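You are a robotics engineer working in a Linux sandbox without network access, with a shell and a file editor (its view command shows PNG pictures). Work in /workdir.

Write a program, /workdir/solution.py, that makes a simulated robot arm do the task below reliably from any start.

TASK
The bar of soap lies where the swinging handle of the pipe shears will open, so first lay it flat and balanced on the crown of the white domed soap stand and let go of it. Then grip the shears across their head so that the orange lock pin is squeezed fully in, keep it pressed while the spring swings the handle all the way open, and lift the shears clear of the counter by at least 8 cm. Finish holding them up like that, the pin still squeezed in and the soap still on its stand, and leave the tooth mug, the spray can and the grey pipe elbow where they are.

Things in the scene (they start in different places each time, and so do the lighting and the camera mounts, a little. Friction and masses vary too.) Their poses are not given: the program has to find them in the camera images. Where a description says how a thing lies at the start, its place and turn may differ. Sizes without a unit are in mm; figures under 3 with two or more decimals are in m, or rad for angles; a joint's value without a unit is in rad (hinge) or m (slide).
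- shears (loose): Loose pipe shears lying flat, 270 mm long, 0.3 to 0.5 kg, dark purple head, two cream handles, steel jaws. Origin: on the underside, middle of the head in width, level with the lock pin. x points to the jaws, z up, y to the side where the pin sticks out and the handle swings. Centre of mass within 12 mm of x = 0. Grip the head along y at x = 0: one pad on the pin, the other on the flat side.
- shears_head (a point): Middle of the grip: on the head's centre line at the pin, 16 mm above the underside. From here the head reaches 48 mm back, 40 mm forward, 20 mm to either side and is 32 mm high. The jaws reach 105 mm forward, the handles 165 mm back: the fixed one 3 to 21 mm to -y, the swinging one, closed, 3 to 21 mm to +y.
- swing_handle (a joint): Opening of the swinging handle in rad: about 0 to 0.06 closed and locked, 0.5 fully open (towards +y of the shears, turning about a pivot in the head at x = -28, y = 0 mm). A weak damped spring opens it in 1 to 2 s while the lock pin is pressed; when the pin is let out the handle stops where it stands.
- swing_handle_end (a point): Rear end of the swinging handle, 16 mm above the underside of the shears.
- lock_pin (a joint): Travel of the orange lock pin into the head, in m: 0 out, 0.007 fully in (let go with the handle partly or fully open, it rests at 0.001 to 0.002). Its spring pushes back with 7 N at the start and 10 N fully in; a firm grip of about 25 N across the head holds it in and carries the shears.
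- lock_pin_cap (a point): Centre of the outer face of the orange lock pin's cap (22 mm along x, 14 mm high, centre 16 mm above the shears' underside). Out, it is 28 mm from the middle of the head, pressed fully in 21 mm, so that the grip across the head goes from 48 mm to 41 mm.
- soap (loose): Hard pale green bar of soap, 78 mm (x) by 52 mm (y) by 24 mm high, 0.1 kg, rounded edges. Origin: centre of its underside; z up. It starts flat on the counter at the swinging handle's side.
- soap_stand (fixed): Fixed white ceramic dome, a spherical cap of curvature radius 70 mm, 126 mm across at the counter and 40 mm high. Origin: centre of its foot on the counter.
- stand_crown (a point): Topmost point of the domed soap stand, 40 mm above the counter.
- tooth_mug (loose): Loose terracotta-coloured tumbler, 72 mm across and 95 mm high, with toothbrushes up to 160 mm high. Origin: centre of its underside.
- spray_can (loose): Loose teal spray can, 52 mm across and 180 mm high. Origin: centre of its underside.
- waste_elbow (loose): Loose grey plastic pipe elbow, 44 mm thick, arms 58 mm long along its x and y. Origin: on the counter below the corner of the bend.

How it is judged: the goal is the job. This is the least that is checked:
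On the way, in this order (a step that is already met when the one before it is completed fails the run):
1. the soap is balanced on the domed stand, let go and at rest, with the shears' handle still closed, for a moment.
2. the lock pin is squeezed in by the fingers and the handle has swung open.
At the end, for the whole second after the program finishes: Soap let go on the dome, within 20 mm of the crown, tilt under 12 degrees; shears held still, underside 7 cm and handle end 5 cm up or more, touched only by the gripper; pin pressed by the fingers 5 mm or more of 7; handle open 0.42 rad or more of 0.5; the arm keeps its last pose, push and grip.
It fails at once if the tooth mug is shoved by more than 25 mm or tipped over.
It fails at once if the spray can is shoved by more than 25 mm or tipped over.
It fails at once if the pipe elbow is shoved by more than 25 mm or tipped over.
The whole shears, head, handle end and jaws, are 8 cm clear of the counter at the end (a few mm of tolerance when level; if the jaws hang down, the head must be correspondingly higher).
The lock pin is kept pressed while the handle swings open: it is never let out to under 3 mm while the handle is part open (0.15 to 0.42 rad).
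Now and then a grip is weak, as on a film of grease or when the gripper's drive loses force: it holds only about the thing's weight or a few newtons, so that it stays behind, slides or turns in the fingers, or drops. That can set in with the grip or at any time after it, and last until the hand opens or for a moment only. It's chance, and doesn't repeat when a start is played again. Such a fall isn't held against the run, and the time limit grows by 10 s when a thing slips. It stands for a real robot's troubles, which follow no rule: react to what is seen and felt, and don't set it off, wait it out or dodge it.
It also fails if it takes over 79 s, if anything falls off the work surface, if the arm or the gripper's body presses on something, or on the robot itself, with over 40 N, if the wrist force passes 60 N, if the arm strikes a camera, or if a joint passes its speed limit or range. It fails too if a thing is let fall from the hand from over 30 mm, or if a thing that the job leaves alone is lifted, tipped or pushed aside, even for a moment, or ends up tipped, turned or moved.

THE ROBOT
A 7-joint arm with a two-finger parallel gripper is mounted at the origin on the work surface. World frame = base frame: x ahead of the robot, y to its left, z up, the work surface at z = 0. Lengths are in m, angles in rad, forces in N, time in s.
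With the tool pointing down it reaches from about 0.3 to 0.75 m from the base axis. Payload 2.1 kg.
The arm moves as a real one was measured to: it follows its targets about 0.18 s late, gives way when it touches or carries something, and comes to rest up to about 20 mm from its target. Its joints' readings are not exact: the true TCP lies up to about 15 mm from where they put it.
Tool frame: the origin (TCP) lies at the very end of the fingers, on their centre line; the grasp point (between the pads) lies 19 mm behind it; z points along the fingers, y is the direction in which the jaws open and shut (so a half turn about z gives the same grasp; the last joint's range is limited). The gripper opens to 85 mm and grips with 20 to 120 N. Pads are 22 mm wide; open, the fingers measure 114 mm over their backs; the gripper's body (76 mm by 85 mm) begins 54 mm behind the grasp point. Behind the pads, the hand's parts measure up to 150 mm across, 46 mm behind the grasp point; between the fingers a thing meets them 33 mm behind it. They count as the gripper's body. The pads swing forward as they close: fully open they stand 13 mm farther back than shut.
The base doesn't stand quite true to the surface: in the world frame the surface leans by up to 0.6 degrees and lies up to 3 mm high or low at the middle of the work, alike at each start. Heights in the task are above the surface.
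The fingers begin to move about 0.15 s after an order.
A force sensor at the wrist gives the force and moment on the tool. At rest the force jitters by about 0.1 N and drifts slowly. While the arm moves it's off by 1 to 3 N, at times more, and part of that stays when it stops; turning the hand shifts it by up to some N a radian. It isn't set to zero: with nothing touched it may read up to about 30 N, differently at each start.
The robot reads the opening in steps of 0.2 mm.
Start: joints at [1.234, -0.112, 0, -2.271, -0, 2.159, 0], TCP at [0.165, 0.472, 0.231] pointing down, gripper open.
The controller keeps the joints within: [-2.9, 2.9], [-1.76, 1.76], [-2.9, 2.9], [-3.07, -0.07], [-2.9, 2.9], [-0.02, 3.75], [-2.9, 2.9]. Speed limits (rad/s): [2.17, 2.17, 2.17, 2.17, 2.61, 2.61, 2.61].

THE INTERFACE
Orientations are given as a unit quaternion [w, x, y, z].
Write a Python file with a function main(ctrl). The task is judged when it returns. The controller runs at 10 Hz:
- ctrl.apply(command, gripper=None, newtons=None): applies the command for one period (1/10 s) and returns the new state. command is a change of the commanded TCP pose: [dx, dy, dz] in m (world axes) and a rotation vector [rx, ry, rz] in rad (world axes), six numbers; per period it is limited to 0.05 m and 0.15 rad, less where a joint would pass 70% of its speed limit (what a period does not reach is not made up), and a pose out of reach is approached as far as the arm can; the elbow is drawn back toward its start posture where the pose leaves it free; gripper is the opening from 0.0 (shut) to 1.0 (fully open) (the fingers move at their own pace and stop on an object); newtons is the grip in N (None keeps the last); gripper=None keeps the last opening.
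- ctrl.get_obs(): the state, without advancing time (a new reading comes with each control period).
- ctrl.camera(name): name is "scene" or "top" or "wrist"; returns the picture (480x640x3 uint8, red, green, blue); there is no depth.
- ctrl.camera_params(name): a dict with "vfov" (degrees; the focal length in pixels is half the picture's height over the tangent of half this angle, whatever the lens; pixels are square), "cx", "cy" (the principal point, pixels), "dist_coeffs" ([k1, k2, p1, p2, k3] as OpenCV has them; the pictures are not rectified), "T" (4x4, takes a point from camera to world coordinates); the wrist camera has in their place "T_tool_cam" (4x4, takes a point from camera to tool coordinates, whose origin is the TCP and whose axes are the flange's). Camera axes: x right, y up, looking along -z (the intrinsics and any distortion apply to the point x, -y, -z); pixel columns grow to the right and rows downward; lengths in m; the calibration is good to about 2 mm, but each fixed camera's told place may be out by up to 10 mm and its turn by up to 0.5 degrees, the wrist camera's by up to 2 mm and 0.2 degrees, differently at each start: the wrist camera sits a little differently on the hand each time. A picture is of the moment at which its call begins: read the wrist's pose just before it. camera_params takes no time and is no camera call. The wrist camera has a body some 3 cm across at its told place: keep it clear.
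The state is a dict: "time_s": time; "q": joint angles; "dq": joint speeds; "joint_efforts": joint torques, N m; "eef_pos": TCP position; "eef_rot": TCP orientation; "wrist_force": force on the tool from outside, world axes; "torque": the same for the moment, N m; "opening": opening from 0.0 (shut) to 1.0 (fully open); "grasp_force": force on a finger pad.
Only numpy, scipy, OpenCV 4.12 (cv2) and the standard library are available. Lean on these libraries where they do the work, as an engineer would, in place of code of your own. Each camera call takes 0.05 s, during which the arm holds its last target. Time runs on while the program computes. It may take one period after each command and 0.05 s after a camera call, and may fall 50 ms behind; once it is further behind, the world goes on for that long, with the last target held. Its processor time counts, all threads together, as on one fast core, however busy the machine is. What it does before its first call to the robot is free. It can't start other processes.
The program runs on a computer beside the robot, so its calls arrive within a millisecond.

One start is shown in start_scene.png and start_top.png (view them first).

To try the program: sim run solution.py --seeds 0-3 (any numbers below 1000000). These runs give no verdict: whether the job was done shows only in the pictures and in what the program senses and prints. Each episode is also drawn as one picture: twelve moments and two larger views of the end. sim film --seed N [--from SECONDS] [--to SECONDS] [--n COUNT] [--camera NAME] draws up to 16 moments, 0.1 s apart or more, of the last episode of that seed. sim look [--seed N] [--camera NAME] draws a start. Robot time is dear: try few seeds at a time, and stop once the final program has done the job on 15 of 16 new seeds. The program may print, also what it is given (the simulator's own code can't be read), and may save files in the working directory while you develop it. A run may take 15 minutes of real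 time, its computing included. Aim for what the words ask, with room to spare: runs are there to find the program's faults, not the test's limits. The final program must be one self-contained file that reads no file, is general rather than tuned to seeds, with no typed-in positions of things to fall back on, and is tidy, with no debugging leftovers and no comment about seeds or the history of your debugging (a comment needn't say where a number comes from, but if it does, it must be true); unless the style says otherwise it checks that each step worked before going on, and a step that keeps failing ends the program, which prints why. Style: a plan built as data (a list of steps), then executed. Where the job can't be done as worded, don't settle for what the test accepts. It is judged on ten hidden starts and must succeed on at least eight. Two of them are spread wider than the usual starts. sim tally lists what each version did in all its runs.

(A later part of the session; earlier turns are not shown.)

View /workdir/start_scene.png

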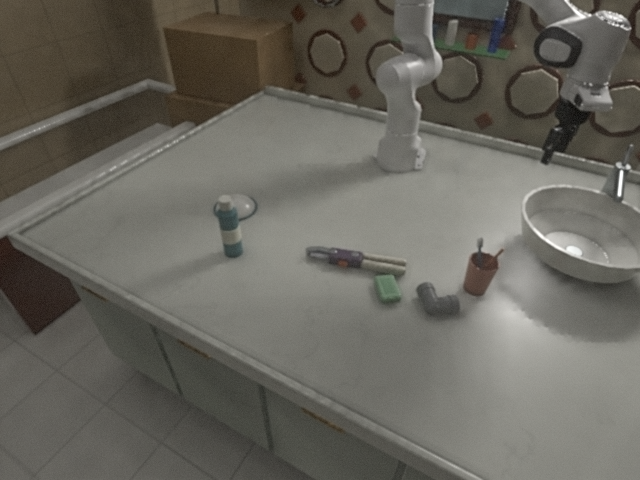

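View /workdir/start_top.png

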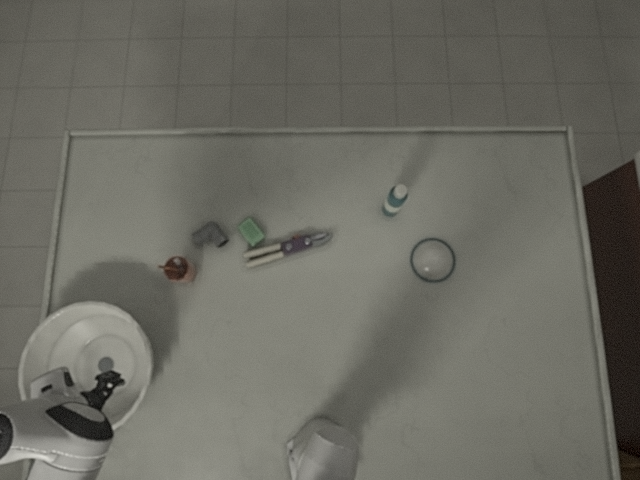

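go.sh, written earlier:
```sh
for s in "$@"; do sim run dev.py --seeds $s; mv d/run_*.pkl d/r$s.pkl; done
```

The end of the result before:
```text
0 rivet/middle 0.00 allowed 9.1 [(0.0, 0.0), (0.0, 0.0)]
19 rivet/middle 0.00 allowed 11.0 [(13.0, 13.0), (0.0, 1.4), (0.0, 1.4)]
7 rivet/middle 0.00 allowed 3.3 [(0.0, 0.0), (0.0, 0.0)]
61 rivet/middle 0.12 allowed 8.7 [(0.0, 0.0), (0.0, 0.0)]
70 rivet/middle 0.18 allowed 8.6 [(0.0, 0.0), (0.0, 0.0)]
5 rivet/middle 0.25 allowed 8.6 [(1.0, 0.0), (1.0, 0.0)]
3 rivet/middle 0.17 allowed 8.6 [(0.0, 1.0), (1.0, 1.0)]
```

```bash
cd /workdir && cat inj.txt && wc -l solution.py && awk 'length>100' solution.py && sed -n 1,520p solution.py
```

```bash
cd /workdir && sed -n 520,1100p solution.py; cat go.sh; cat dev.py
```

```text
[]
1045 solution.py
"""Balance the soap on its stand, then squeeze the shears open and hold them up.

The fixed cameras give a rough map of the counter; the wrist camera then measures each
thing relative to the hand by fitting its known shape to its outline. The job itself is
the list PLAN at the end of the file. Units are m, rad, N and s.
"""
from collections import deque, namedtuple
from contextlib import suppress
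from itertools import product

import cv2
import numpy as np
from scipy.optimize import least_squares
from scipy.spatial.transform import Rotation

cv2.setNumThreads(1)


class StepFailed(Exception):
    """A step did not have the effect it should have."""


class GripLost(StepFailed):
    """The thing is no longer held as it should be, and has to be picked up anew."""


def require(condition, reason, failure=StepFailed):
    if not condition:
        raise failure(reason)


# ---------------------------------------------------------------- geometry
# A pose is the array [x, y, z, yaw, pitch, roll]. For the hand, zero angles mean fingers
# straight down and jaws along the world's y axis.

X, Y, Z, YAW, PITCH, ROLL = ALL_SIX = tuple(range(6))
ON_COUNTER, LEVEL, TILTING = (X, Y, YAW), (X, Y, Z, YAW), (X, Y, Z, YAW, PITCH)
FINGERS_DOWN = Rotation.from_euler("x", np.pi)


def turn(pose):
    return Rotation.from_euler("ZYX", pose[YAW:])


def to_world(pose, points):
    return turn(pose).apply(points) + pose[:3]


def to_local(pose, points):
    return turn(pose).apply(points - pose[:3], inverse=True)


def changed(pose, **values):
    """A copy of the pose with some of x, y, z, yaw, pitch and roll replaced."""
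    pose = np.array(pose, float)
    for name, value in values.items():
        pose["x y z yaw pitch roll".split().index(name)] = value
    return pose


def raised(pose, height):
    return changed(pose, z=pose[Z] + height)


def wrap(angle):
    return (angle + np.pi) % (2 * np.pi) - np.pi


def circle(radius, z, count=48):
    angles = np.linspace(0, 2 * np.pi, count, endpoint=False)
    return np.c_[radius * np.cos(angles), radius * np.sin(angles), np.full(count, z)]


def rounded_box(low, high, radius):
    """Points on the corners of a box with rounded edges."""
    low, high = np.add(low, radius), np.subtract(high, radius)
    octant = np.array([d for d in product(range(3), repeat=3) if max(d) == 2], float)
    octant /= np.linalg.norm(octant, axis=1, keepdims=True)
    return np.vstack([np.where(np.array(side) > 0, high, low) + radius * octant * side
                      for side in product((-1, 1), repeat=3)])


# ---------------------------------------------------------------- the things

SOAP_WIDTH = 0.052
CROWN_HEIGHT, RIM_RADIUS = 0.040, 0.0685
PIN_CAP = np.array([0.0, 0.026, 0.020])
HANDLE_PIVOT = np.array([-0.028, 0.0, 0.020])
PIVOT_RIVET = np.array([-0.028, 0.0, 0.032])
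HEAD_END = np.array([-0.046, 0.0, 0.028])

# hull: points whose convex hull is the coloured part as it shows in pictures, a little inside
# the nominal size; hue: its direction in the plane of (red - green, blue - green); spread:
# how far the hue may differ from that.
Shape = namedtuple("Shape", "name hull hue spread")
SOAP = Shape("soap", rounded_box((-0.0385, -0.0255, 0), (0.0385, 0.0255, 0.024), 0.007),
             np.radians(-142), np.radians(25))
HEAD = Shape("shears", rounded_box((-0.0475, -0.0195, 0), (0.0395, 0.0195, 0.030), 0.006),
             np.radians(58), np.radians(30))
RIM = Shape("soap stand", np.vstack([circle(RIM_RADIUS, 0.0), circle(RIM_RADIUS, 0.003)]),
            np.radians(165), np.radians(30))
CAN = Shape("spray can", np.vstack([circle(0.026, 0.088), circle(0.026, 0.134)]),  # upper band
            np.radians(170), np.radians(25))
MUG = Shape("tooth mug", np.vstack([circle(0.033, 0.0), circle(0.036, 0.095)]),
            np.radians(-15), np.radians(28))


# ---------------------------------------------------------------- seeing

class View:
    """One picture, white-balanced on the counter, with the place it was taken from."""

    def __init__(self, picture, params, camera_to_world):
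        height, width = picture.shape[:2]
        self.focal = height / 2 / np.tan(np.radians(params["vfov"]) / 2)
        self.matrix = np.array([[self.focal, 0, params["cx"]],
                                [0, self.focal, params["cy"]], [0, 0, 1]])
        self.distortion = np.asarray(params["dist_coeffs"], float)
        self.origin = camera_to_world[:3, 3]
        self.axes = camera_to_world[:3, :3] * [1, -1, -1]

        grid = np.mgrid[4:height:8, 4:width:8]
        ground = self.on_plane(np.c_[grid[1].ravel(), grid[0].ravel()], 0.0)
        in_reach = ((ground[:, X] > 0.2) & (np.abs(ground[:, Y]) < 0.66)
                    & (np.hypot(ground[:, X], ground[:, Y]) < 0.92))
        smooth = cv2.GaussianBlur(picture.astype(np.float32), (0, 0), 0.8) + 4
        samples = smooth[4::8, 4::8].reshape(-1, 3)[in_reach]
        samples = samples[samples[:, 1] >= np.percentile(samples[:, 1], 35)]
        white = np.median(samples / samples[:, 1:2], axis=0) * np.median(samples[:, 1])
        red, green, blue = (c / np.float32(w) for c, w in zip(cv2.split(smooth), white))
        self.light = (red + green + blue) / 3
        self.red, self.blue = red - green, blue - green
        self.chroma = cv2.magnitude(self.red, self.blue)
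        self.in_reach = cv2.resize(in_reach.reshape(grid[0].shape).astype(np.uint8),
                                   (width, height), interpolation=cv2.INTER_NEAREST) > 0

    def undistort(self, pixels):
        pixels = np.asarray(pixels, float).reshape(-1, 1, 2)
        return cv2.undistortPoints(pixels, self.matrix, self.distortion).reshape(-1, 2)

    def on_plane(self, pixels, z):
        """The points at height z that are seen in these pixels."""
        flat = self.undistort(pixels)
        rays = np.c_[flat, np.ones(len(flat))] @ self.axes.T
        return self.origin + rays * ((z - self.origin[Z]) / np.minimum(rays[:, 2:], -1e-3))

    def pinhole(self, points):
        local = (points - self.origin) @ self.axes
        return local[:, :2] / np.maximum(local[:, 2:], 1e-2)

    def pixels(self, points):
        flat = self.pinhole(points).clip(-2, 2)
        k1, k2, p1, p2, k3 = self.distortion
        x, y = flat.T
        r2 = x * x + y * y
        radial = 1 + r2 * (k1 + r2 * (k2 + r2 * k3))
        bent = np.c_[x * radial + 2 * p1 * x * y + p2 * (r2 + 2 * x * x),
                     y * radial + 2 * p2 * x * y + p1 * (r2 + 2 * y * y)]
        return bent * self.focal + self.matrix[:2, 2]

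    def sample(self, channel, points):
        """The channel's values where an array of world points (rows, columns, 3) is seen."""
        where = self.pixels(points.reshape(-1, 3)).reshape(*points.shape[:2], 2)
        return cv2.remap(channel, where.astype(np.float32), None, cv2.INTER_LINEAR,
                         borderMode=cv2.BORDER_REPLICATE)

    def tint(self, shape):
        """How strongly each pixel has the shape's colour; zero where the hue is another."""
        along = self.red * float(np.cos(shape.hue)) + self.blue * float(np.sin(shape.hue))
        return along * (along > self.chroma * float(np.cos(shape.spread))) * self.in_reach

    def region(self, points, margin=0):
        """Mask of the pixels covered by the convex hull of some world points."""
        mask = np.zeros(self.light.shape, np.uint8)
        cv2.fillConvexPoly(mask, cv2.convexHull(np.round(self.pixels(points)).astype(np.int32)), 1)
        return grown(mask, margin)

    def fingers(self):
        return (self.light < 0.45) & (self.chroma < 0.03)


def grown(mask, margin):
    return cv2.dilate(mask.astype(np.uint8), np.ones((2 * margin + 1,) * 2, np.uint8)) > 0


def find_blob(view, shape, within=True, gap=0):
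    """The patch that is most saturated with the shape's colour, bridging gaps of some pixels."""
    saturation = view.tint(shape) * within / np.maximum(view.light, 0.4)
    blurred = cv2.blur(saturation, (7, 7))
    require(blurred.max() > 0.05, f"the {shape.name} cannot be seen")
    mask = saturation > 0.4 * blurred.max()
    _, labels = cv2.connectedComponents(grown(mask, gap).astype(np.uint8))
    return mask & (labels == np.bincount(labels[mask], blurred[mask] ** 3).argmax())


def outline(view, shape, blob, hidden=None):
    """Pixels on the convex outline of a blob, halfway between its colour and the counter's."""
    tint = view.tint(shape)
    near = grown(blob, 3)
    light = np.median(view.light[blob])
    halfway = np.median(tint[blob]) / (light + 0.9)
    body = (near & (tint > halfway * np.maximum(view.light, 0.8 * light))).astype(np.uint8)
    contours, _ = cv2.findContours(body, cv2.RETR_EXTERNAL, cv2.CHAIN_APPROX_NONE)
    edge = np.vstack(contours)[:, 0]
    keep = beyond_hull(edge.astype(float), edge.astype(float)) > -1.5
    keep &= np.all((edge > 2) & (edge < np.array(body.shape[::-1]) - 3), axis=1)
    if hidden is not None:
        keep &= ~grown(hidden, 4)[edge[:, 1], edge[:, 0]]
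    require(keep.sum() >= 20, f"too little of the outline of the {shape.name} can be seen")
    return edge[keep][::1 + keep.sum() // 200]


def beyond_hull(points, cloud):
    """How far each 2-D point lies outside the convex hull of a cloud (negative inside)."""
    hull = cloud[cv2.convexHull(cloud.astype(np.float32), returnPoints=False)[:, 0]]
    sides = np.roll(hull, -1, axis=0) - hull
    normals = sides[:, ::-1] * [1, -1] / (np.linalg.norm(sides, axis=1, keepdims=True) + 1e-12)
    return (points @ normals.T - np.sum(hull * normals, axis=1)).max(axis=1)


def fit_pose(view, shape, edge, guess, free, tolerance=1.5):
    """Adjust the free parts of a pose until the shape's silhouette runs along the edge."""
    free = list(free)
    seen = view.undistort(edge) * view.focal
    scale = np.array([0.02, 0.02, 0.02, 0.5, 0.2, 0.2])[free]
    pose = np.array(guess, float)

    def misfit(step):
        pose[free] = guess[free] + step * scale
        model = view.pinhole(to_world(pose, shape.hull)) * view.focal
        return np.r_[beyond_hull(seen, model) + 0.5, step]  # edge pixels lie just inside

    step = np.zeros(len(free))
    for loss in ("soft_l1", "cauchy"):
        step = least_squares(misfit, step, loss=loss, xtol=1e-3, ftol=1e-3, max_nfev=25).x
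    error = np.percentile(np.abs(misfit(step)[:len(seen)]), 70)
    require(error < tolerance,
            f"what is seen does not fit the {shape.name} ({error:.1f} pixels off)")
    return pose


def first_guess(view, shape, blob, z=0.0):
    """Pose of a shape standing at height z, from the box round its blob."""
    rows, columns = np.nonzero(blob)
    middle = (shape.hull.max(axis=0) + shape.hull.min(axis=0)) / 2
    points = view.on_plane(np.c_[columns, rows][::1 + len(rows) // 1500], z + middle[Z])
    box = cv2.boxPoints(cv2.minAreaRect(points[:, :2].astype(np.float32)))
    length = max(box[1] - box[0], box[2] - box[1], key=np.linalg.norm)
    return np.array([*box.mean(axis=0), z, np.arctan2(length[1], length[0]), 0, 0])


def plan_grid(centre, half_size, cell, z):
    """World points of a square map at height z; rows run along x and columns along y."""
    steps = np.arange(-half_size, half_size + cell / 2, cell)
    return np.stack(np.meshgrid(centre[X] + steps, centre[Y] + steps, [z], indexing="ij"),
                    axis=-1)[:, :, 0]


def see_soap(view, guess=None, free=LEVEL):
    blob = find_blob(view, SOAP)
    guess = first_guess(view, SOAP, blob) if guess is None else guess
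    edge = outline(view, SOAP, blob, view.fingers())
    return fit_pose(view, SOAP, edge, guess, free, 1.5 if Z in free else 3.0)


def see_loose_soap(view, guess=None, free=LEVEL):
    """The soap lying flat or, where that does not fit, propped on something."""
    try:
        return see_soap(view, guess, free)
    except StepFailed:
        return see_soap(view, guess, {*free, PITCH, ROLL})


def see_shears(view, guess=None, free=LEVEL):
    blob = find_blob(view, HEAD, gap=1)
    edge = outline(view, HEAD, blob)
    if guess is None:
        guess = fit_pose(view, HEAD, edge, first_guess(view, HEAD, blob), ON_COUNTER, 8.0)
        other_way = np.r_[to_world(guess, [-0.008, 0, 0]), wrap(guess[YAW] + np.pi), 0, 0]
        guess = max(guess, other_way, key=lambda pose: pin_colour(view, pose))
    return fit_pose(view, HEAD, edge, guess, free, 3.0)


def pin_colour(view, shears):
    """How orange the picture is where the lock pin should be."""
    points = to_world(shears, PIN_CAP + [[x, 0, 0] for x in np.linspace(-0.012, 0.012, 9)])
    return view.sample((view.red - view.blue) / view.light, points[None]).mean()


def on_their_back(view, shears):
    """Whether the head is purple where the rivet should be, as it may be after a fall."""
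    spot = to_world(shears, PIVOT_RIVET + circle(0.004, 0.0, 8))
    middle = to_world(shears, circle(0.006, 0.030, 8))
    at_rivet, in_middle = view.sample(view.tint(HEAD) / view.light, np.stack([spot, middle]))
    return at_rivet.mean() > 0.6 * in_middle.mean()


def darkness(light, width):
    """How much darker than their surroundings patches narrower than some cells are."""
    return 1 - light / cv2.morphologyEx(light, cv2.MORPH_CLOSE, np.ones((width, width), np.uint8))


def spot_stand(view, centre, search):
    """Rough pose of the stand, from the thin dark rim round it, near a centre."""
    cell = 0.003
    grid = plan_grid(centre, search + 0.09, cell, centre[Z])
    line = np.minimum(darkness(view.sample(view.light, grid), 7), 0.15)
    radii = np.linalg.norm(plan_grid(np.zeros(3), 0.084, cell, 0.0), axis=-1)
    ring = np.exp(-((radii - RIM_RADIUS + 0.003) / 0.003) ** 2)
    score = cv2.filter2D(line, -1, ring / ring.sum() - 1 / ring.size,
                         borderType=cv2.BORDER_CONSTANT)
    require(score.max() > 0.02, "the soap stand cannot be seen")
    return np.r_[grid.reshape(-1, 3)[score.argmax()], 0, 0, 0]


def see_stand(view, guess):
    guess = spot_stand(view, guess, 0.03)
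    band = (view.region(to_world(guess, circle(RIM_RADIUS + 0.010, 0.0)))
            & ~view.region(to_world(guess, circle(RIM_RADIUS - 0.014, 0.0))))
    hidden = view.fingers() | (view.tint(SOAP) > 0.04)
    blob = find_blob(view, RIM, band & ~hidden, gap=80)
    return fit_pose(view, RIM, outline(view, RIM, blob, hidden), guess, (X, Y, Z))


def see_upright(view, shape, guess=None):
    """The can or the mug, anywhere or near a guess."""
    within = True if guess is None else view.region(to_world(guess, shape.hull), 10)
    blob = find_blob(view, shape, within, gap=1 if shape is MUG else 0)
    edge = outline(view, shape, blob)
    if guess is None:
        return fit_pose(view, shape, edge, first_guess(view, shape, blob), (X, Y), 8.0)
    return fit_pose(view, shape, edge, guess, (X, Y), 3.5)


def spot_elbow(view, centre, known):
    """Points along the arms of the darkest blue-grey L that is none of the known things.

    There are none if the elbow is not within the hand's working area round the centre."""
    cell, radius = 0.004, 0.022
    grid = plan_grid(centre, 0.36, cell, radius)
    vacant = view.in_reach.copy()
    for points in known:
        vacant &= ~view.region(points, 1)
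    vacant = view.sample(vacant.astype(np.float32), grid)
    light = view.sample(view.light, grid)
    bluish = view.sample(view.blue - view.red, grid) / light
    grey = np.minimum(darkness(light, 23), 0.3) + 5 * np.clip(bluish, -0.03, 0.05)
    patch = plan_grid(np.zeros(3), 0.08, cell, 0.0)
    along = np.linspace(0, 0.042, 4)[:, None]
    spine = np.vstack([along * [1, 0, 0], along * [0, 1, 0]])
    best_score, best_arms = 0.09, np.empty((0, 3))
    for yaw in np.arange(0, 2 * np.pi, np.pi / 12):
        arms = Rotation.from_euler("z", yaw).apply(spine)
        distance = np.linalg.norm(patch[:, :, None] - arms, axis=-1).min(axis=-1)
        inside, around = distance < radius, (distance >= radius) & (distance < radius + 0.012)
        score = cv2.filter2D(grey * vacant, -1, inside / inside.sum() - around / around.sum())
        if score.max() > best_score:
            best_score, best_arms = score.max(), arms + grid.reshape(-1, 3)[score.argmax()]
    return best_arms


def see_handle(view, shears):
    """The swinging handle's opening: the angle at which its long edges line up best."""
    along, across = np.meshgrid(np.linspace(-0.075, -0.032, 30), np.linspace(-0.001, 0.025, 40))
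    strip = np.stack([along, across, np.zeros_like(along)], axis=-1).reshape(-1, 3)
    angles, sharpness = np.arange(-0.05, 0.7, 0.01), []
    for angle in angles:
        points = to_world(shears, Rotation.from_euler("z", -angle).apply(strip) + HANDLE_PIVOT)
        points = points.reshape(*along.shape, 3)
        profiles = [weight * view.sample(channel, points).mean(axis=1)
                    for weight, channel in ((1, view.light), (4, view.blue), (4, view.red))]
        sharpness.append(np.linalg.norm(np.diff(profiles), axis=0).sum())
    return angles[np.argmax(sharpness)]


def head_shift(before, after, pixel):
    """How far, in pixels, the part of the head round a pixel has moved between two pictures."""
    size, search = (140, 64), 20
    old, new = (np.minimum(view.tint(HEAD), 0.05) for view in (before, after))
    patch = cv2.getRectSubPix(old, size, tuple(pixel))
    window = cv2.getRectSubPix(new, tuple(side + 2 * search for side in size), tuple(pixel))
    _, likeness, _, best = cv2.minMaxLoc(cv2.matchTemplate(window, patch, cv2.TM_CCOEFF_NORMED))
    return np.hypot(*np.subtract(best, search)) if likeness > 0.5 else np.inf


# ---------------------------------------------------------------- the arm

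FULL_OPENING = 0.085
PERIOD = 0.1
# The arm's links in Craig's convention (a, d, twist in quarter turns), and how far each
# joint's target may be led to overcome its friction (joints 1 and 3 would start to hunt).
LINKS = [(0, 0.333, 0), (0, 0, -1), (0, 0.316, 1), (0.0825, 0, 1), (-0.0825, 0.384, -1),
         (0, 0, 1), (0.088, 0, 1)]
JOINT_SLACK = np.array([0.0, 0.0045, 0.0, 0.010, 0.004, 0.017, 0.012])


def jacobian(joints, hand):
    """How the six numbers of the hand's pose change with each joint."""
    origin, axes, columns = np.zeros(3), Rotation.identity(), []
    for (a, d, twist), angle in zip(LINKS, joints):
        origin = origin + axes.apply([a, 0, 0])
        axes = axes * Rotation.from_euler("XZ", [twist * np.pi / 2, angle])
        axis = axes.apply([0, 0, 1])
        origin = origin + d * axis
        columns.append(np.r_[np.cross(axis, hand[:3] - origin), axis])
    matrix = np.transpose(columns)
    angle_axes = [[0, 0, 1], [-np.sin(hand[YAW]), np.cos(hand[YAW]), 0],
                  turn(hand).apply([1, 0, 0])]
    matrix[3:] = np.linalg.solve(np.transpose(angle_axes), matrix[3:])
    return matrix


class Arm:
    """Smooth moves, with a trim that works off the arm's sag and joint friction."""

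    def __init__(self, ctrl):
        self.ctrl = ctrl
        self.state = ctrl.get_obs()
        self.target = np.zeros(6)
        self.home = self.target = self.sent = self.pose()
        self.trim, self.error = np.zeros(6), np.zeros(6)
        self.lead = np.zeros(7)
        self.recent = deque([self.target] * 3, maxlen=3)
        self.jaws = (None, None)

    def rotation(self):
        return Rotation.from_quat(self.state["eef_rot"], scalar_first=True)

    def pose(self):
        angles = (self.rotation() * FINGERS_DOWN.inv()).as_euler("ZYX")
        angles[0] = self.target[YAW] + wrap(angles[0] - self.target[YAW])
        return np.r_[self.state["eef_pos"], angles]

    def width(self):
        return self.state["opening"] * FULL_OPENING

    def force(self):
        return np.array(self.state["wrist_force"])

    def view(self, camera="wrist"):
        self.state = self.ctrl.get_obs()
        params = self.ctrl.camera_params(camera)
        if camera != "wrist":
            return View(self.ctrl.camera(camera), params, np.asarray(params["T"]))
        tool = np.eye(4)
        tool[:3, :3], tool[:3, 3] = self.rotation().as_matrix(), self.state["eef_pos"]
        return View(self.ctrl.camera(camera), params, tool @ params["T_tool_cam"])

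    def tick(self, target=None, gain=0.0):
        """One control period; with a gain, the trim is updated.

        A PI term compares the pose with the targets of 0.2 s ago, and each joint is led
        through its slack in the direction in which it has to go."""
        target = self.target if target is None else target
        pose = self.pose()
        error = np.average(self.recent, axis=0, weights=(1, 2, 1)) - pose
        if gain:
            matrix = jacobian(self.state["q"], pose)
            wanted = np.linalg.pinv(matrix) @ (4 * (target - self.target) + 0.3 * error)
            lead = np.clip(self.lead + wanted, -JOINT_SLACK, JOINT_SLACK)
            change = gain * (error + 2 * (error - self.error)) + matrix @ (lead - self.lead)
            limit = np.repeat([0.05, 0.1], 3)
            self.trim, self.lead = np.clip(self.trim + change, -limit, limit), lead
        self.recent.append(self.target)
        self.target, self.error = target, error
        goal = self.target + self.trim
        swing = (turn(goal) * turn(self.sent).inv()).as_rotvec()
        self.state = self.ctrl.apply(np.r_[goal[:3] - self.sent[:3], swing], *self.jaws)
        self.sent = goal

    def wait(self, seconds, watch=lambda: None):
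        for _ in range(round(seconds / PERIOD)):
            self.tick()
            watch()

    def halt(self):
        self.target = self.pose()
        self.recent.extend([self.target] * 3)
        self.tick()

    def glide(self, goal, speed, max_force, watch=lambda: None, settle=None):
        """Move in a straight line and, if a tolerance is given, settle within it.

        Returns False if the hand met more than max_force and stopped there."""
        start, rest_force = self.target, self.force()
        seconds = max(np.linalg.norm(goal[:3] - start[:3]) / speed,
                      np.linalg.norm(goal[3:] - start[3:]) / 0.85)
        shares = np.linspace(0, 1, int(np.ceil(seconds / PERIOD)) + 4)[1:]
        gain = 0.2 if speed < 0.15 else 0.12
        schedule = [(start + s * s * (3 - 2 * s) * (goal - start), gain) for s in shares]
        schedule += [(goal, 0.2)] * (25 if settle else 0)
        on_target = 0
        for count, (target, gain) in enumerate(schedule):
            self.tick(target, gain)
            if np.linalg.norm(self.force() - rest_force) > max_force:
                self.halt()
                return False
            watch()
            if count >= len(shares):
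                error = goal - self.pose()
                near = np.linalg.norm(error[:3]) < settle and np.abs(error[3:]).max() < 0.02
                on_target = on_target + 1 if near else 0
                if on_target == 3:
                    break
        return True

    def move(self, goal, speed=0.3, **options):
        require(self.glide(goal, speed, 22.0, **options), "the hand ran into something")
        if options.get("settle"):
            require(np.linalg.norm((goal - self.pose())[:3]) < 0.01,
                    "the arm cannot reach its target")

    def set_jaws(self, width, newtons=None):
        self.jaws = (width / FULL_OPENING, newtons)

    def wait_for_jaws(self):
        self.wait(0.3)
        for _ in range(15):
            before = self.width()
            self.tick()
```

```text
            self.tick()
            if abs(self.width() - before) < 0.0003:
                break

    def holds_something(self):
        """Stop, and tell whether the fingers, told to shut, are kept apart."""
        self.halt()
        self.wait_for_jaws()
        return self.jaws[0] == 0 and self.width() > 0.015


# ---------------------------------------------------------------- keeping clear

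TRAVEL_HEIGHT = 0.23
WRIST_REACH, LAST_JOINT_RANGE = 0.69, 2.7

# cylinders: rows of (x, y, radius, top); margin: the clearance that is wished for;
# spare: how much wider than the real thing the cylinders and the hand's points may be.
Obstacle = namedtuple("Obstacle", "name cylinders margin spare", defaults=(0.005,))


def hand_points(width):
    """Points on the outside of the hand, in its own frame (z up along the hand)."""
    half = width / 2

    def box(x, y, z):
        edge = np.linspace(-1, 1, 5)
        return [(a * x, b * y, z) for a in edge for b in edge if max(abs(a), abs(b)) == 1]

    fingers = [box(0.011, half + 0.0145, 0.003), box(0.011, half + 0.0145, 0.020),
               box(0.014, half + 0.0145, 0.040)]
    linkage = [box(0.014, half + 0.0325, 0.056), box(0.014, half + 0.0335, 0.072),
               box(0.014, 0.069, 0.090), box(0.014, 0.069, 0.118), box(0.020, half + 0.016, 0.056)]
    body = [box(0.038, 0.043, z) for z in (0.073, 0.110)]
    flange = [circle(0.046, z, 16) for z in (0.140, 0.170)]
    last_link = [circle(0.050, z, 20) for z in (0.182, 0.220)]
    its_bulge = [circle(0.035, z, 12) + [0.042, -0.042, 0] for z in (0.182, 0.220)]
    camera = [circle(0.020, z, 12) + [-0.078, 0.006, 0] for z in (0.122, 0.160)]
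    return np.vstack(fingers + linkage + body + flange + last_link + its_bulge + camera)


def wrist_centre(hand):
    """Where the arm's sixth joint is: behind the hand and offset towards the base."""
    up = turn(hand).apply([0, 0, 1])
    top = hand[:3] + 0.28 * up
    inward = -top * [1, 1, 0]
    inward -= up * (inward @ up)
    return top + 0.088 * inward / np.linalg.norm(inward)


def clearances(hand, points, obstacles):
    """Distance from the hand and wrist to each obstacle. Raising the hand never lessens it."""
    points = np.vstack([to_world(hand, points), wrist_centre(hand) + circle(0.07, -0.06, 12)])
    gaps = []
    for obstacle in obstacles:
        x, y, radius, top = obstacle.cylinders.T[:, :, None]
        beside, above = np.hypot(points[:, X] - x, points[:, Y] - y) - radius, points[:, Z] - top
        gaps.append(np.where(above < 0, beside, np.hypot(np.maximum(beside, 0), above)).min())
    return np.array(gaps)


def risk(hand, points, obstacles):
    """A cost for coming down to this pose from above: too close, or too far out."""
    margins = np.array([obstacle.margin for obstacle in obstacles])
    short = np.maximum(margins - clearances(hand, points, obstacles), 0)
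    stretch = np.linalg.norm(wrist_centre(changed(hand, z=TRAVEL_HEIGHT)) - [0, 0, 0.333])
    return np.sum((short / 0.005) ** 2) + (max(stretch - WRIST_REACH, 0) / 0.005) ** 2


def hand_yaw(thing, yaw):
    """The yaw, give or take whole turns, that keeps the last joint nearest its middle."""
    bearing = np.arctan2(thing[Y], thing[X])
    return bearing + wrap(yaw - bearing)


# How to take hold of a thing. point: where the pads' centre line passes, in its frame;
# tips: height of the fingertips over its underside; the rest are choices, best first
# (leans are pitch and roll, slides are along the thing, widths are openings for the approach).
Hold = namedtuple("Hold", "point tips leans half_turns slides widths")
Grasp = namedtuple("Grasp", "hold pitch roll half_turn slide width")
SOAP_HOLD = Hold(
    point=(0, 0, 0.012), tips=0.0035,
    leans=np.radians([(0, 0), (10, 0), (-10, 0), (20, 0), (-20, 0), (0, 6), (0, -6)]),
    half_turns=(0, 1), slides=(0, 0.007, -0.007, 0.014, -0.014), widths=(0.070, 0.063))
SHEARS_HOLD = Hold(
    point=(0, 0.004, 0.016), tips=0.005,
    leans=np.radians([(pitch, 0) for pitch in (0, 10, -10, 20, -20, 30, -30)]),
    half_turns=(0,), slides=(0,), widths=(0.070, 0.065, 0.060))
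# Shears on their back are seen as turned end for end: the pin is then 8 mm from where the
# fitted head has it, and the moving jaw shows the opening in the handle's place.
UPTURNED_HOLD = SHEARS_HOLD._replace(point=(-0.008, 0.004, 0.016))


def grasp_pose(thing, grasp):
    hold, pitch = grasp.hold, grasp.pitch
    point = to_world(thing, np.add(hold.point, [grasp.slide, 0, 0]))
    hand = np.r_[point, hand_yaw(thing, thing[YAW] + grasp.half_turn * np.pi), pitch, grasp.roll]
    corner = 0.011 * abs(np.sin(pitch)) + grasp.width / 2 * abs(np.sin(grasp.roll))
    depth = (hold.point[Z] - hold.tips - corner) / np.cos(pitch)
    hand[:3] = to_world(hand, [0, 0, -depth - 0.003])  # the part-open pads stand back a little
    return hand


def choose_grasp(thing, hold, obstacles):
    """The plainest grasp that keeps the hand clear, leaning it if need be."""
    points = {width: hand_points(width) for width in hold.widths}
    best_cost, best = np.inf, None
    bearing = np.arctan2(thing[Y], thing[X])
    for lean, *rest in product(hold.leans, hold.half_turns, hold.slides, hold.widths):
        grasp = Grasp(hold, *lean, *rest)
        twist = abs(wrap(thing[YAW] + grasp.half_turn * np.pi - bearing))
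        cost = ((grasp.pitch / 0.3) ** 2 + (grasp.roll / 0.06) ** 2 + (grasp.slide / 0.012) ** 2
                + 120 * (hold.widths[0] - grasp.width) + twist)
        if twist < LAST_JOINT_RANGE and cost < best_cost:
            cost += risk(grasp_pose(thing, grasp), points[grasp.width], obstacles)
            if cost < best_cost:
                best_cost, best = cost, grasp
    require(best is not None, "the wrist cannot turn far enough for the grip")
    gaps = clearances(grasp_pose(thing, best), points[best.width], obstacles)
    for gap, obstacle in zip(gaps, obstacles):
        require(gap > -obstacle.spare, f"the hand has no room beside the {obstacle.name}")
    print(f"  pitch {np.degrees(best.pitch):.0f} and roll {np.degrees(best.roll):.0f} degrees, "
          f"{1000 * gaps.min():.0f} mm clear of the {obstacles[gaps.argmin()].name}")
    return best


def choose_route(start, goal, points, obstacles):
    """Waypoints to the goal: low, so that a slip is a short fall, unless things are in the way."""
    margins = np.array([obstacle.margin for obstacle in obstacles]) + 0.015
    at_ends = np.minimum(clearances(start, points, obstacles), clearances(goal, points, obstacles))
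    needed = np.minimum(margins, at_ends - 0.002)
    routes = [[goal]]
    for inward, share in product((0.08, 0.16), (0.5, 0.0)):
        via = start + share * (goal - start)
        via[:2] *= 1 - inward / np.linalg.norm(via[:2])
        if np.linalg.norm(via[:2]) > 0.38:
            routes.append([via, goal])
    for route in routes:
        poses = np.vstack([np.linspace(a, b, 25) for a, b in zip([start] + route, route)])
        if all(np.all(clearances(pose, points, obstacles) > needed) for pose in poses):
            return route
    return [changed(start, z=TRAVEL_HEIGHT), changed(goal, z=TRAVEL_HEIGHT), goal]


# ---------------------------------------------------------------- the steps

SOAP_NEWTONS, SHEARS_NEWTONS = 40.0, 70.0
CARRY_HEIGHT = 0.065
LIFT_HEIGHT = 0.120
OPEN_HANDLE = 0.445
HARMLESS_TURN = np.radians(6)  # the handles' ends are then still over 9 cm up
# The opening read with the pin fully in: 41 mm less the give of the pads under the grip.
SQUEEZED_WIDTH = 0.039


class Job:
    """What is known of the scene, and the steps that act on it."""

    def __init__(self, ctrl):
        self.arm = Arm(ctrl)
        self.soap = self.shears = self.stand = self.can = self.mug = self.elbow = None
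        self.counter = None  # height of the counter as the wrist camera finds it
        self.grasp = None
        self.pickup = None  # the hand's pose when it last closed on something
        self.held = None  # pose of the held thing relative to the hand
        self.upturned = False  # the shears lie on their back
        self.first_grip = None  # picture of the shears just after the fingers closed

    # -- helpers

    def obstacles(self, *leave_out):
        def stack(places, *sizes):
            return np.array([[place[X], place[Y], radius, self.counter + top]
                             for place in places for radius, top in sizes])

        spine = to_world(self.shears, [[x, 0, 0] for x in np.linspace(-0.15, 0.09, 17)])
        every = [Obstacle(CAN.name, stack([self.can], (0.026, 0.150), (0.019, 0.180)), 0.025),
                 Obstacle(MUG.name, stack([self.mug], (0.037, 0.095)), 0.020),
                 Obstacle("toothbrushes", stack([self.mug], (0.052, 0.160)), 0.014, 0.030),
                 Obstacle("pipe elbow", stack(self.elbow, (0.024, 0.048)), 0.014, 0.010),
                 Obstacle(HEAD.name, stack(spine, (0.023, 0.032)), 0.008, 0.020),
                 Obstacle(RIM.name, stack([self.stand], (0.065, 0.018), (0.05, 0.064)), 0.008,
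                          0.020)]
        return [o for o in every if o.name not in leave_out and len(o.cylinders)]

    def rise(self):
        if self.arm.target[Z] < TRAVEL_HEIGHT - 0.005:
            self.arm.move(changed(self.arm.target, z=TRAVEL_HEIGHT), 0.22)

    def overlook(self, thing, symmetry=1):
        """The wrist camera's view of a thing and its neighbours from high above."""
        self.rise()
        bearing = np.arctan2(thing[Y], thing[X])
        twist = wrap(symmetry * (thing[YAW] - bearing)) / symmetry
        yaw = bearing + np.clip(twist, -LAST_JOINT_RANGE, LAST_JOINT_RANGE)
        place = thing[:2] * min(1, 0.67 / np.linalg.norm(thing[:2]))
        self.arm.move(np.r_[place, TRAVEL_HEIGHT, yaw, 0, 0])
        self.arm.wait(0.5)
        return self.arm.view()

    def update_bystanders(self, view):
        for attribute, shape in (("can", CAN), ("mug", MUG)):
            known = getattr(self, attribute)
            column, row = view.pixels(known[None, :3])[0]
            if 50 < column < 590 and 40 < row < 340:
                with suppress(StepFailed):
                    seen = see_upright(view, shape, known)
                    if np.linalg.norm(seen - known) < 0.012:
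                        setattr(self, attribute, seen)

    def reach_for(self, thing, see):
        """Bring the open fingers down round a thing, measuring it again on the way."""
        arm = self.arm
        arm.set_jaws(self.grasp.width)
        hand = grasp_pose(thing, self.grasp)
        arm.move(changed(hand, z=TRAVEL_HEIGHT))
        for _ in range(3):
            arm.move(raised(hand, 0.052), 0.13, settle=0.003)
            thing = see(arm.view(), thing)
            hand = grasp_pose(thing, self.grasp)
            arm.move(raised(hand, 0.034), 0.035)
            if not arm.glide(hand, 0.03, 4.5, settle=0.0015):
                if arm.pose()[Z] > hand[Z] + 0.004:
                    print("  a finger came down on something")
                    continue
                arm.move(raised(arm.target, 0.004), 0.02, settle=0.0015)
            self.pickup = arm.target
            return thing
        raise StepFailed("the fingers do not get down on both sides")

    def in_hand(self, thing):
        """A thing's pose relative to the hand; it lies between the pads, so only pitch counts."""
        hand = self.arm.pose()
        up = (turn(hand).inv() * turn(thing)).apply([0, 0, 1])
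        return np.r_[to_local(hand, thing[:3]), 0, np.arctan2(up[X], up[Z]), 0]

    def held_pose(self):
        hand = self.arm.pose()
        return np.r_[to_world(hand, self.held[:3]), hand[YAW], hand[PITCH] + self.held[PITCH],
                     hand[ROLL]]

    def put_back(self):
        """Lower what is in the hand to where it was picked up, or until it rests on something."""
        self.arm.glide(self.pickup, 0.08, 12.0, settle=0.003)

    def search(self, see):
        """Let go, and find a thing that is no longer where it was with any of the cameras."""
        if self.grasp:
            self.arm.set_jaws(self.grasp.width)
            self.arm.wait_for_jaws()
        self.rise()
        self.arm.wait(0.3)
        for camera, free in (("wrist", LEVEL), ("top", ON_COUNTER), ("scene", ON_COUNTER)):
            with suppress(StepFailed):
                return see(self.arm.view(camera), None, free)
        self.arm.move(self.arm.home)
        self.arm.wait(0.3)
        return see(self.arm.view("top"), None, ON_COUNTER)

    # -- the soap

    def survey(self):
        view = self.arm.view("top")
        self.soap = see_soap(view, None, ON_COUNTER)
        self.shears = see_shears(view, None, ON_COUNTER)
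        self.stand = spot_stand(view, np.array([0.55, 0.0, 0.0]), 0.45)
        self.can, self.mug = see_upright(view, CAN), see_upright(view, MUG)
        known = [to_world(pose, hull) for pose, hull in (
            (self.soap, SOAP.hull), (self.stand, RIM.hull), (self.mug, MUG.hull),
            (self.can, np.vstack([CAN.hull, circle(0.026, 0.0)])),
            (self.shears, rounded_box((-0.165, -0.025, 0), (0.105, 0.025, 0.03), 0.002)))]
        self.elbow = spot_elbow(view, self.soap, known)

    def refine_map(self):
        """Move the rough map to where the wrist camera, and so the hand, finds things."""
        view = self.overlook(self.soap, symmetry=2)
        soap = see_soap(view)
        shift = soap[:3] - self.soap[:3]
        require(np.linalg.norm(shift) < 0.06, "the cameras disagree on where the soap is")
        for pose in (self.shears, self.stand, self.can, self.mug, self.elbow):
            pose[..., :3] += shift
        self.soap, self.counter = soap, soap[Z]
        self.update_bystanders(view)
        with suppress(StepFailed):
            self.shears = see_shears(view, self.shears, ON_COUNTER)

    def grip_soap(self):
        arm = self.arm
        near_stand = np.linalg.norm((self.soap - self.stand)[:2]) < 0.08
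        self.grasp = choose_grasp(self.soap, SOAP_HOLD,
                                  self.obstacles(RIM.name if near_stand else None))
        self.soap = self.reach_for(self.soap, see_loose_soap)
        arm.set_jaws(0.0, SOAP_NEWTONS)
        arm.wait_for_jaws()
        self.feel_soap()
        require(arm.state["grasp_force"] > SOAP_NEWTONS / 2, "the grip is weak", GripLost)
        self.held = self.in_hand(self.soap)
        self.held[Y] = 0

    def feel_soap(self):
        width = self.arm.width()
        require(abs(width - SOAP_WIDTH) < 0.005,
                f"the fingers are {1000 * width:.0f} mm apart, not on the soap", GripLost)

    def watch_soap(self):
        """Measure the soap in the hand. Its tilt is taken over only if it has clearly turned."""
        view, expected = self.arm.view(), self.held_pose()
        try:
            soap = see_soap(view, expected, TILTING)
            if abs(soap[PITCH] - expected[PITCH]) < np.radians(4):
                soap = see_soap(view, expected, LEVEL)
        except StepFailed as failure:
            raise GripLost(str(failure)) from failure
        self.held = self.in_hand(soap)
        require(np.linalg.norm(self.held[:3]) < 0.035 and abs(self.held[PITCH]) < np.radians(38),
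                "the soap has slid or turned too far in the hand", GripLost)
        return view, soap

    def lift_soap(self):
        height = max(self.counter + CARRY_HEIGHT - self.soap[Z], 0.025)
        self.arm.move(raised(self.arm.target, height), 0.08, watch=self.feel_soap)
        self.arm.wait(0.2, self.feel_soap)
        self.watch_soap()

    def over_crown(self, yaw, gap):
        """The hand's pose that has the soap level, centred and a gap above the crown."""
        hand = np.array([0, 0, 0, yaw, -self.held[PITCH], 0])
        hand[:3] = self.stand[:3] + [0, 0, CROWN_HEIGHT + gap] - to_world(hand, self.held[:3])
        return hand

    def hand_and_soap(self):
        return np.vstack([hand_points(self.grasp.width), to_world(self.held, SOAP.hull[::4])])

    def carry_to(self, goal, watch=lambda: None):
        obstacles = self.obstacles(RIM.name)
        for waypoint in choose_route(self.arm.target, goal, self.hand_and_soap(), obstacles):
            self.arm.move(waypoint, 0.18, watch=watch)

    def carry_soap(self):
        points, obstacles = self.hand_and_soap(), self.obstacles(RIM.name)
        yaws = np.arctan2(self.stand[Y], self.stand[X]) + np.linspace(-1.6, 1.6, 17)
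        yaw = min(yaws, key=lambda yaw: risk(self.over_crown(yaw, 0), points, obstacles)
                  + abs(yaw - self.arm.target[YAW]))
        self.carry_to(self.over_crown(yaw, CARRY_HEIGHT - CROWN_HEIGHT), self.feel_soap)
        self.arm.wait(0.4, self.feel_soap)

    def offset_from_crown(self):
        view, soap = self.watch_soap()
        self.stand = see_stand(view, self.stand)
        return soap[:3] - self.stand[:3] - [0, 0, CROWN_HEIGHT]

    def set_soap_down(self):
        arm, yaw = self.arm, self.arm.target[YAW]
        self.offset_from_crown()
        for _ in range(3):
            arm.move(self.over_crown(yaw, 0.010), 0.03, watch=self.feel_soap, settle=0.0016)
            if np.linalg.norm(self.offset_from_crown()[:2]) < 0.002:
                break
        touched = not arm.glide(self.over_crown(yaw, -0.008), 0.011, 2.5, self.feel_soap, 0.001)
        arm.wait(0.2, self.feel_soap)
        offset = self.offset_from_crown()
        require(abs(offset[Z]) < (0.007 if touched else 0.003), "the soap is not down on the stand")
        require(np.linalg.norm(offset[:2]) < 0.0035, "the soap is not on the crown")

    def release_soap(self):
        arm = self.arm
        self.soap = changed(self.held_pose(), pitch=0, roll=0)
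        arm.set_jaws(SOAP_HOLD.widths[0])
        arm.wait_for_jaws()
        require(arm.width() > SOAP_WIDTH + 0.008, "the fingers did not open")
        arm.move(raised(arm.target, 0.05), 0.08)

    def check_balance(self):
        """The soap has to be seen on the crown, level, and twice running in the same place."""
        previous = np.full(3, np.inf)
        for _ in range(6):
            self.arm.wait(0.5)
            view = self.arm.view()
            self.stand = see_stand(view, self.stand)
            soap = see_soap(view, self.soap, ALL_SIX)
            offset = soap[:3] - self.stand[:3] - [0, 0, CROWN_HEIGHT]
            aside, tilt = np.linalg.norm(offset[:2]), np.degrees(np.hypot(*soap[PITCH:]))
            require(aside < 0.007 and abs(offset[Z]) < 0.009 and tilt < 10,
                    "the soap is not balanced on the crown")
            if np.linalg.norm((offset - previous)[:2]) < 0.001:
                print(f"  {1000 * aside:.1f} mm from the crown, tilted {tilt:.0f} degrees")
                return
            previous = offset
        raise StepFailed("the soap does not come to rest")

    def recover_soap(self):
        """Put the soap back where it was taken from, if it is still held, and look for it."""
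        arm = self.arm
        if arm.holds_something():
            if np.linalg.norm((arm.target - self.pickup)[:2]) > 0.01:
                arm.move(raised(arm.target, 0.025), 0.08)
                self.carry_to(raised(self.pickup, CARRY_HEIGHT))
            self.put_back()
        self.soap = see_loose_soap(self.overlook(self.search(see_loose_soap), symmetry=2))

    # -- the shears

    def find_shears(self):
        view = self.overlook(self.shears)
        shears = see_shears(view)
        require(pin_colour(view, shears) > 0.05, "the lock pin cannot be seen")
        self.shears, self.upturned = shears, on_their_back(view, shears)
        self.update_bystanders(view)

    def feel_pin(self, most_out=0.0012):
        out = self.arm.width() - SQUEEZED_WIDTH
        require(out > -0.003, "the shears are not in the hand", GripLost)
        require(out < most_out, f"the pin is {1000 * out:.1f} mm short of fully in", GripLost)

    def feel_pin_unlocked(self):
        """While the handle swings, the hand is not opened unless the pin is out already."""
        self.feel_pin(most_out=0.0045)

    def squeeze_pin(self):
        arm = self.arm
        hold = UPTURNED_HOLD if self.upturned else SHEARS_HOLD
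        self.grasp = choose_grasp(self.shears, hold, self.obstacles(HEAD.name))
        self.shears = self.reach_for(self.shears, see_shears)
        self.held = self.in_hand(self.shears)
        self.held[Y] = 0
        arm.set_jaws(0.0, SHEARS_NEWTONS)
        arm.wait_for_jaws()
        self.feel_pin_unlocked()
        self.first_grip = arm.view()
        with suppress(StepFailed):
            self.held = self.in_hand(see_shears(self.first_grip, self.held_pose()))

    def await_handle(self):
        angles = [0.0]
        while min(angles[-2:]) < OPEN_HANDLE:
            require(len(angles) < 10, f"the handle stays at {angles[-1]:.2f} rad")
            self.arm.wait(0.3, self.feel_pin_unlocked)
            angles.append(see_handle(self.arm.view(), self.held_pose()))
        print(f"  handle open {angles[-1]:.2f} rad")
        self.feel_pin()

    def lift_shears(self):
        self.arm.move(raised(self.pickup, LIFT_HEIGHT), 0.08, watch=self.feel_pin_unlocked,
                      settle=0.005)

    def check_hold(self):
        """The shears have to be open, still, and to sit in the hand nearly as they first did."""
        mark = HEAD_END if self.upturned else PIVOT_RIVET
        pin = np.array(self.grasp.hold.point)
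        marks = [mark, pin + Rotation.from_euler("y", HARMLESS_TURN).apply(mark - pin)]
        views = []
        for _ in range(2):
            self.arm.wait(0.5, self.feel_pin)
            views.append(self.arm.view())
            pixel, turned = views[-1].pixels(to_world(self.held_pose(), marks))
            allowed = max(np.linalg.norm(turned - pixel), 3.5)
            require(head_shift(self.first_grip, views[-1], pixel) < allowed,
                    "the shears have slid or turned in the hand", GripLost)
        require(head_shift(*views, pixel) < 1.2, "the shears are slipping", GripLost)
        angle = see_handle(views[-1], self.held_pose())
        height = self.held_pose()[Z] - self.shears[Z]
        print(f"  {1000 * height:.0f} mm up, handle open {angle:.2f} rad, "
              f"fingers {1000 * self.arm.width():.1f} mm apart")
        require(height > 0.095, "the shears are not high enough")
        require(angle >= OPEN_HANDLE, f"the handle is open only {angle:.2f} rad")
        self.arm.wait(PERIOD, self.feel_pin)

    def recover_shears(self):
        """Put the shears down if they are still held, let a swing finish, and look for them."""
        if self.arm.holds_something():
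            self.put_back()
            with suppress(StepFailed):
                self.await_handle()
        self.shears = self.search(see_shears)


# ---------------------------------------------------------------- the plan
# A step that fails is followed by its `retry`, or by its `regrip` if the hold on the thing
# was lost. Steps marked `spare` are run only when one of those leads to them.

Step = namedtuple("Step", "name action retry regrip spare", defaults=(None, None, False))

PLAN = [
    Step("survey the counter", Job.survey),
    Step("refine the map", Job.refine_map),
    Step("find the soap again", Job.recover_soap, spare=True),
    Step("grip the soap", Job.grip_soap, "find the soap again", "find the soap again"),
    Step("lift the soap", Job.lift_soap, "find the soap again", "find the soap again"),
    Step("carry the soap", Job.carry_soap, None, "find the soap again"),
    Step("set the soap down", Job.set_soap_down, None, "find the soap again"),
    Step("let go of the soap", Job.release_soap),
    Step("check its balance", Job.check_balance, "find the soap again"),
    Step("find the shears again", Job.recover_shears, spare=True),
    Step("look at the shears", Job.find_shears, "find the shears again"),
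    Step("squeeze the pin", Job.squeeze_pin, "find the shears again", "find the shears again"),
    Step("free the handle", Job.lift_shears, None, "find the shears again", spare=True),
    Step("let the handle swing", Job.await_handle, "free the handle", "find the shears again"),
    Step("lift the shears", Job.lift_shears, None, "find the shears again"),
    Step("check the hold", Job.check_hold, "lift the shears", "find the shears again"),
]
MAX_FAILURES = 4


def main(ctrl):
    job = Job(ctrl)
    names = [step.name for step in PLAN]
    failures = dict.fromkeys(names, 0)
    index = 0
    while index < len(PLAN):
        step = PLAN[index]
        print(f"{job.arm.state['time_s']:5.1f} s  {step.name}")
        try:
            step.action(job)
        except StepFailed as failure:
            print(f"  failed: {failure}")
            failures[step.name] += 1
            if failures[step.name] == MAX_FAILURES:
                print(f"Giving up: '{step.name}' failed {MAX_FAILURES} times: {failure}.")
                return
            resume = step.regrip if isinstance(failure, GripLost) else step.retry
            index = names.index(resume or step.name)
        else:
            index += 1
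            while index < len(PLAN) and PLAN[index].spare:
                index += 1
    print(f"{job.arm.state['time_s']:5.1f} s  done")
for s in "$@"; do sim run dev.py --seeds $s; mv d/run_*.pkl d/r$s.pkl; done
import sys,pickle,time
sys.path.insert(0,'/workdir')
import solution
class Rec:
    def __init__(s,c): s.c=c;s.log=[];s.shots=[]
    def get_obs(s): return s.c.get_obs()
    def camera_params(s,n): return s.c.camera_params(n)
    def apply(s,*a):
        f=sys._getframe();st=[]
        while f: st.append(f.f_code.co_name);f=f.f_back
        for J in INJ:
            if J[0] in st: J[1]-=1
            if J[1]<=0 and J[2]>0:
                J[2]-=1
                if a[1]: J[2]=0
                else: a=(a[0],J[3],a[2])
        o=s.c.apply(*a);s.log.append((JOB[0].arm.target.copy(),a,o));return o
    def camera(s,n):
        o=s.c.get_obs();p=s.c.camera(n);s.shots.append((n,o,p,sys._getframe(2).f_code.co_name));return p
JOB=[]
INJ=eval(open('/workdir/inj.txt').read())
init=solution.Job.__init__
def i2(self,c): JOB.append(self);init(self,c)
solution.Job.__init__=i2
def main(ctrl):
    r=Rec(ctrl)
    try:
        solution.main(r)
        for n in ('wrist','scene','top'): r.shots.append((n,ctrl.get_obs(),ctrl.camera(n),'end'))
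    finally:
        pickle.dump(dict(log=r.log,shots=r.shots,P={n:ctrl.camera_params(n) for n in ('wrist','scene','top')}),open('/workdir/d/run_%d.pkl'%time.time_ns(),'wb'))
```

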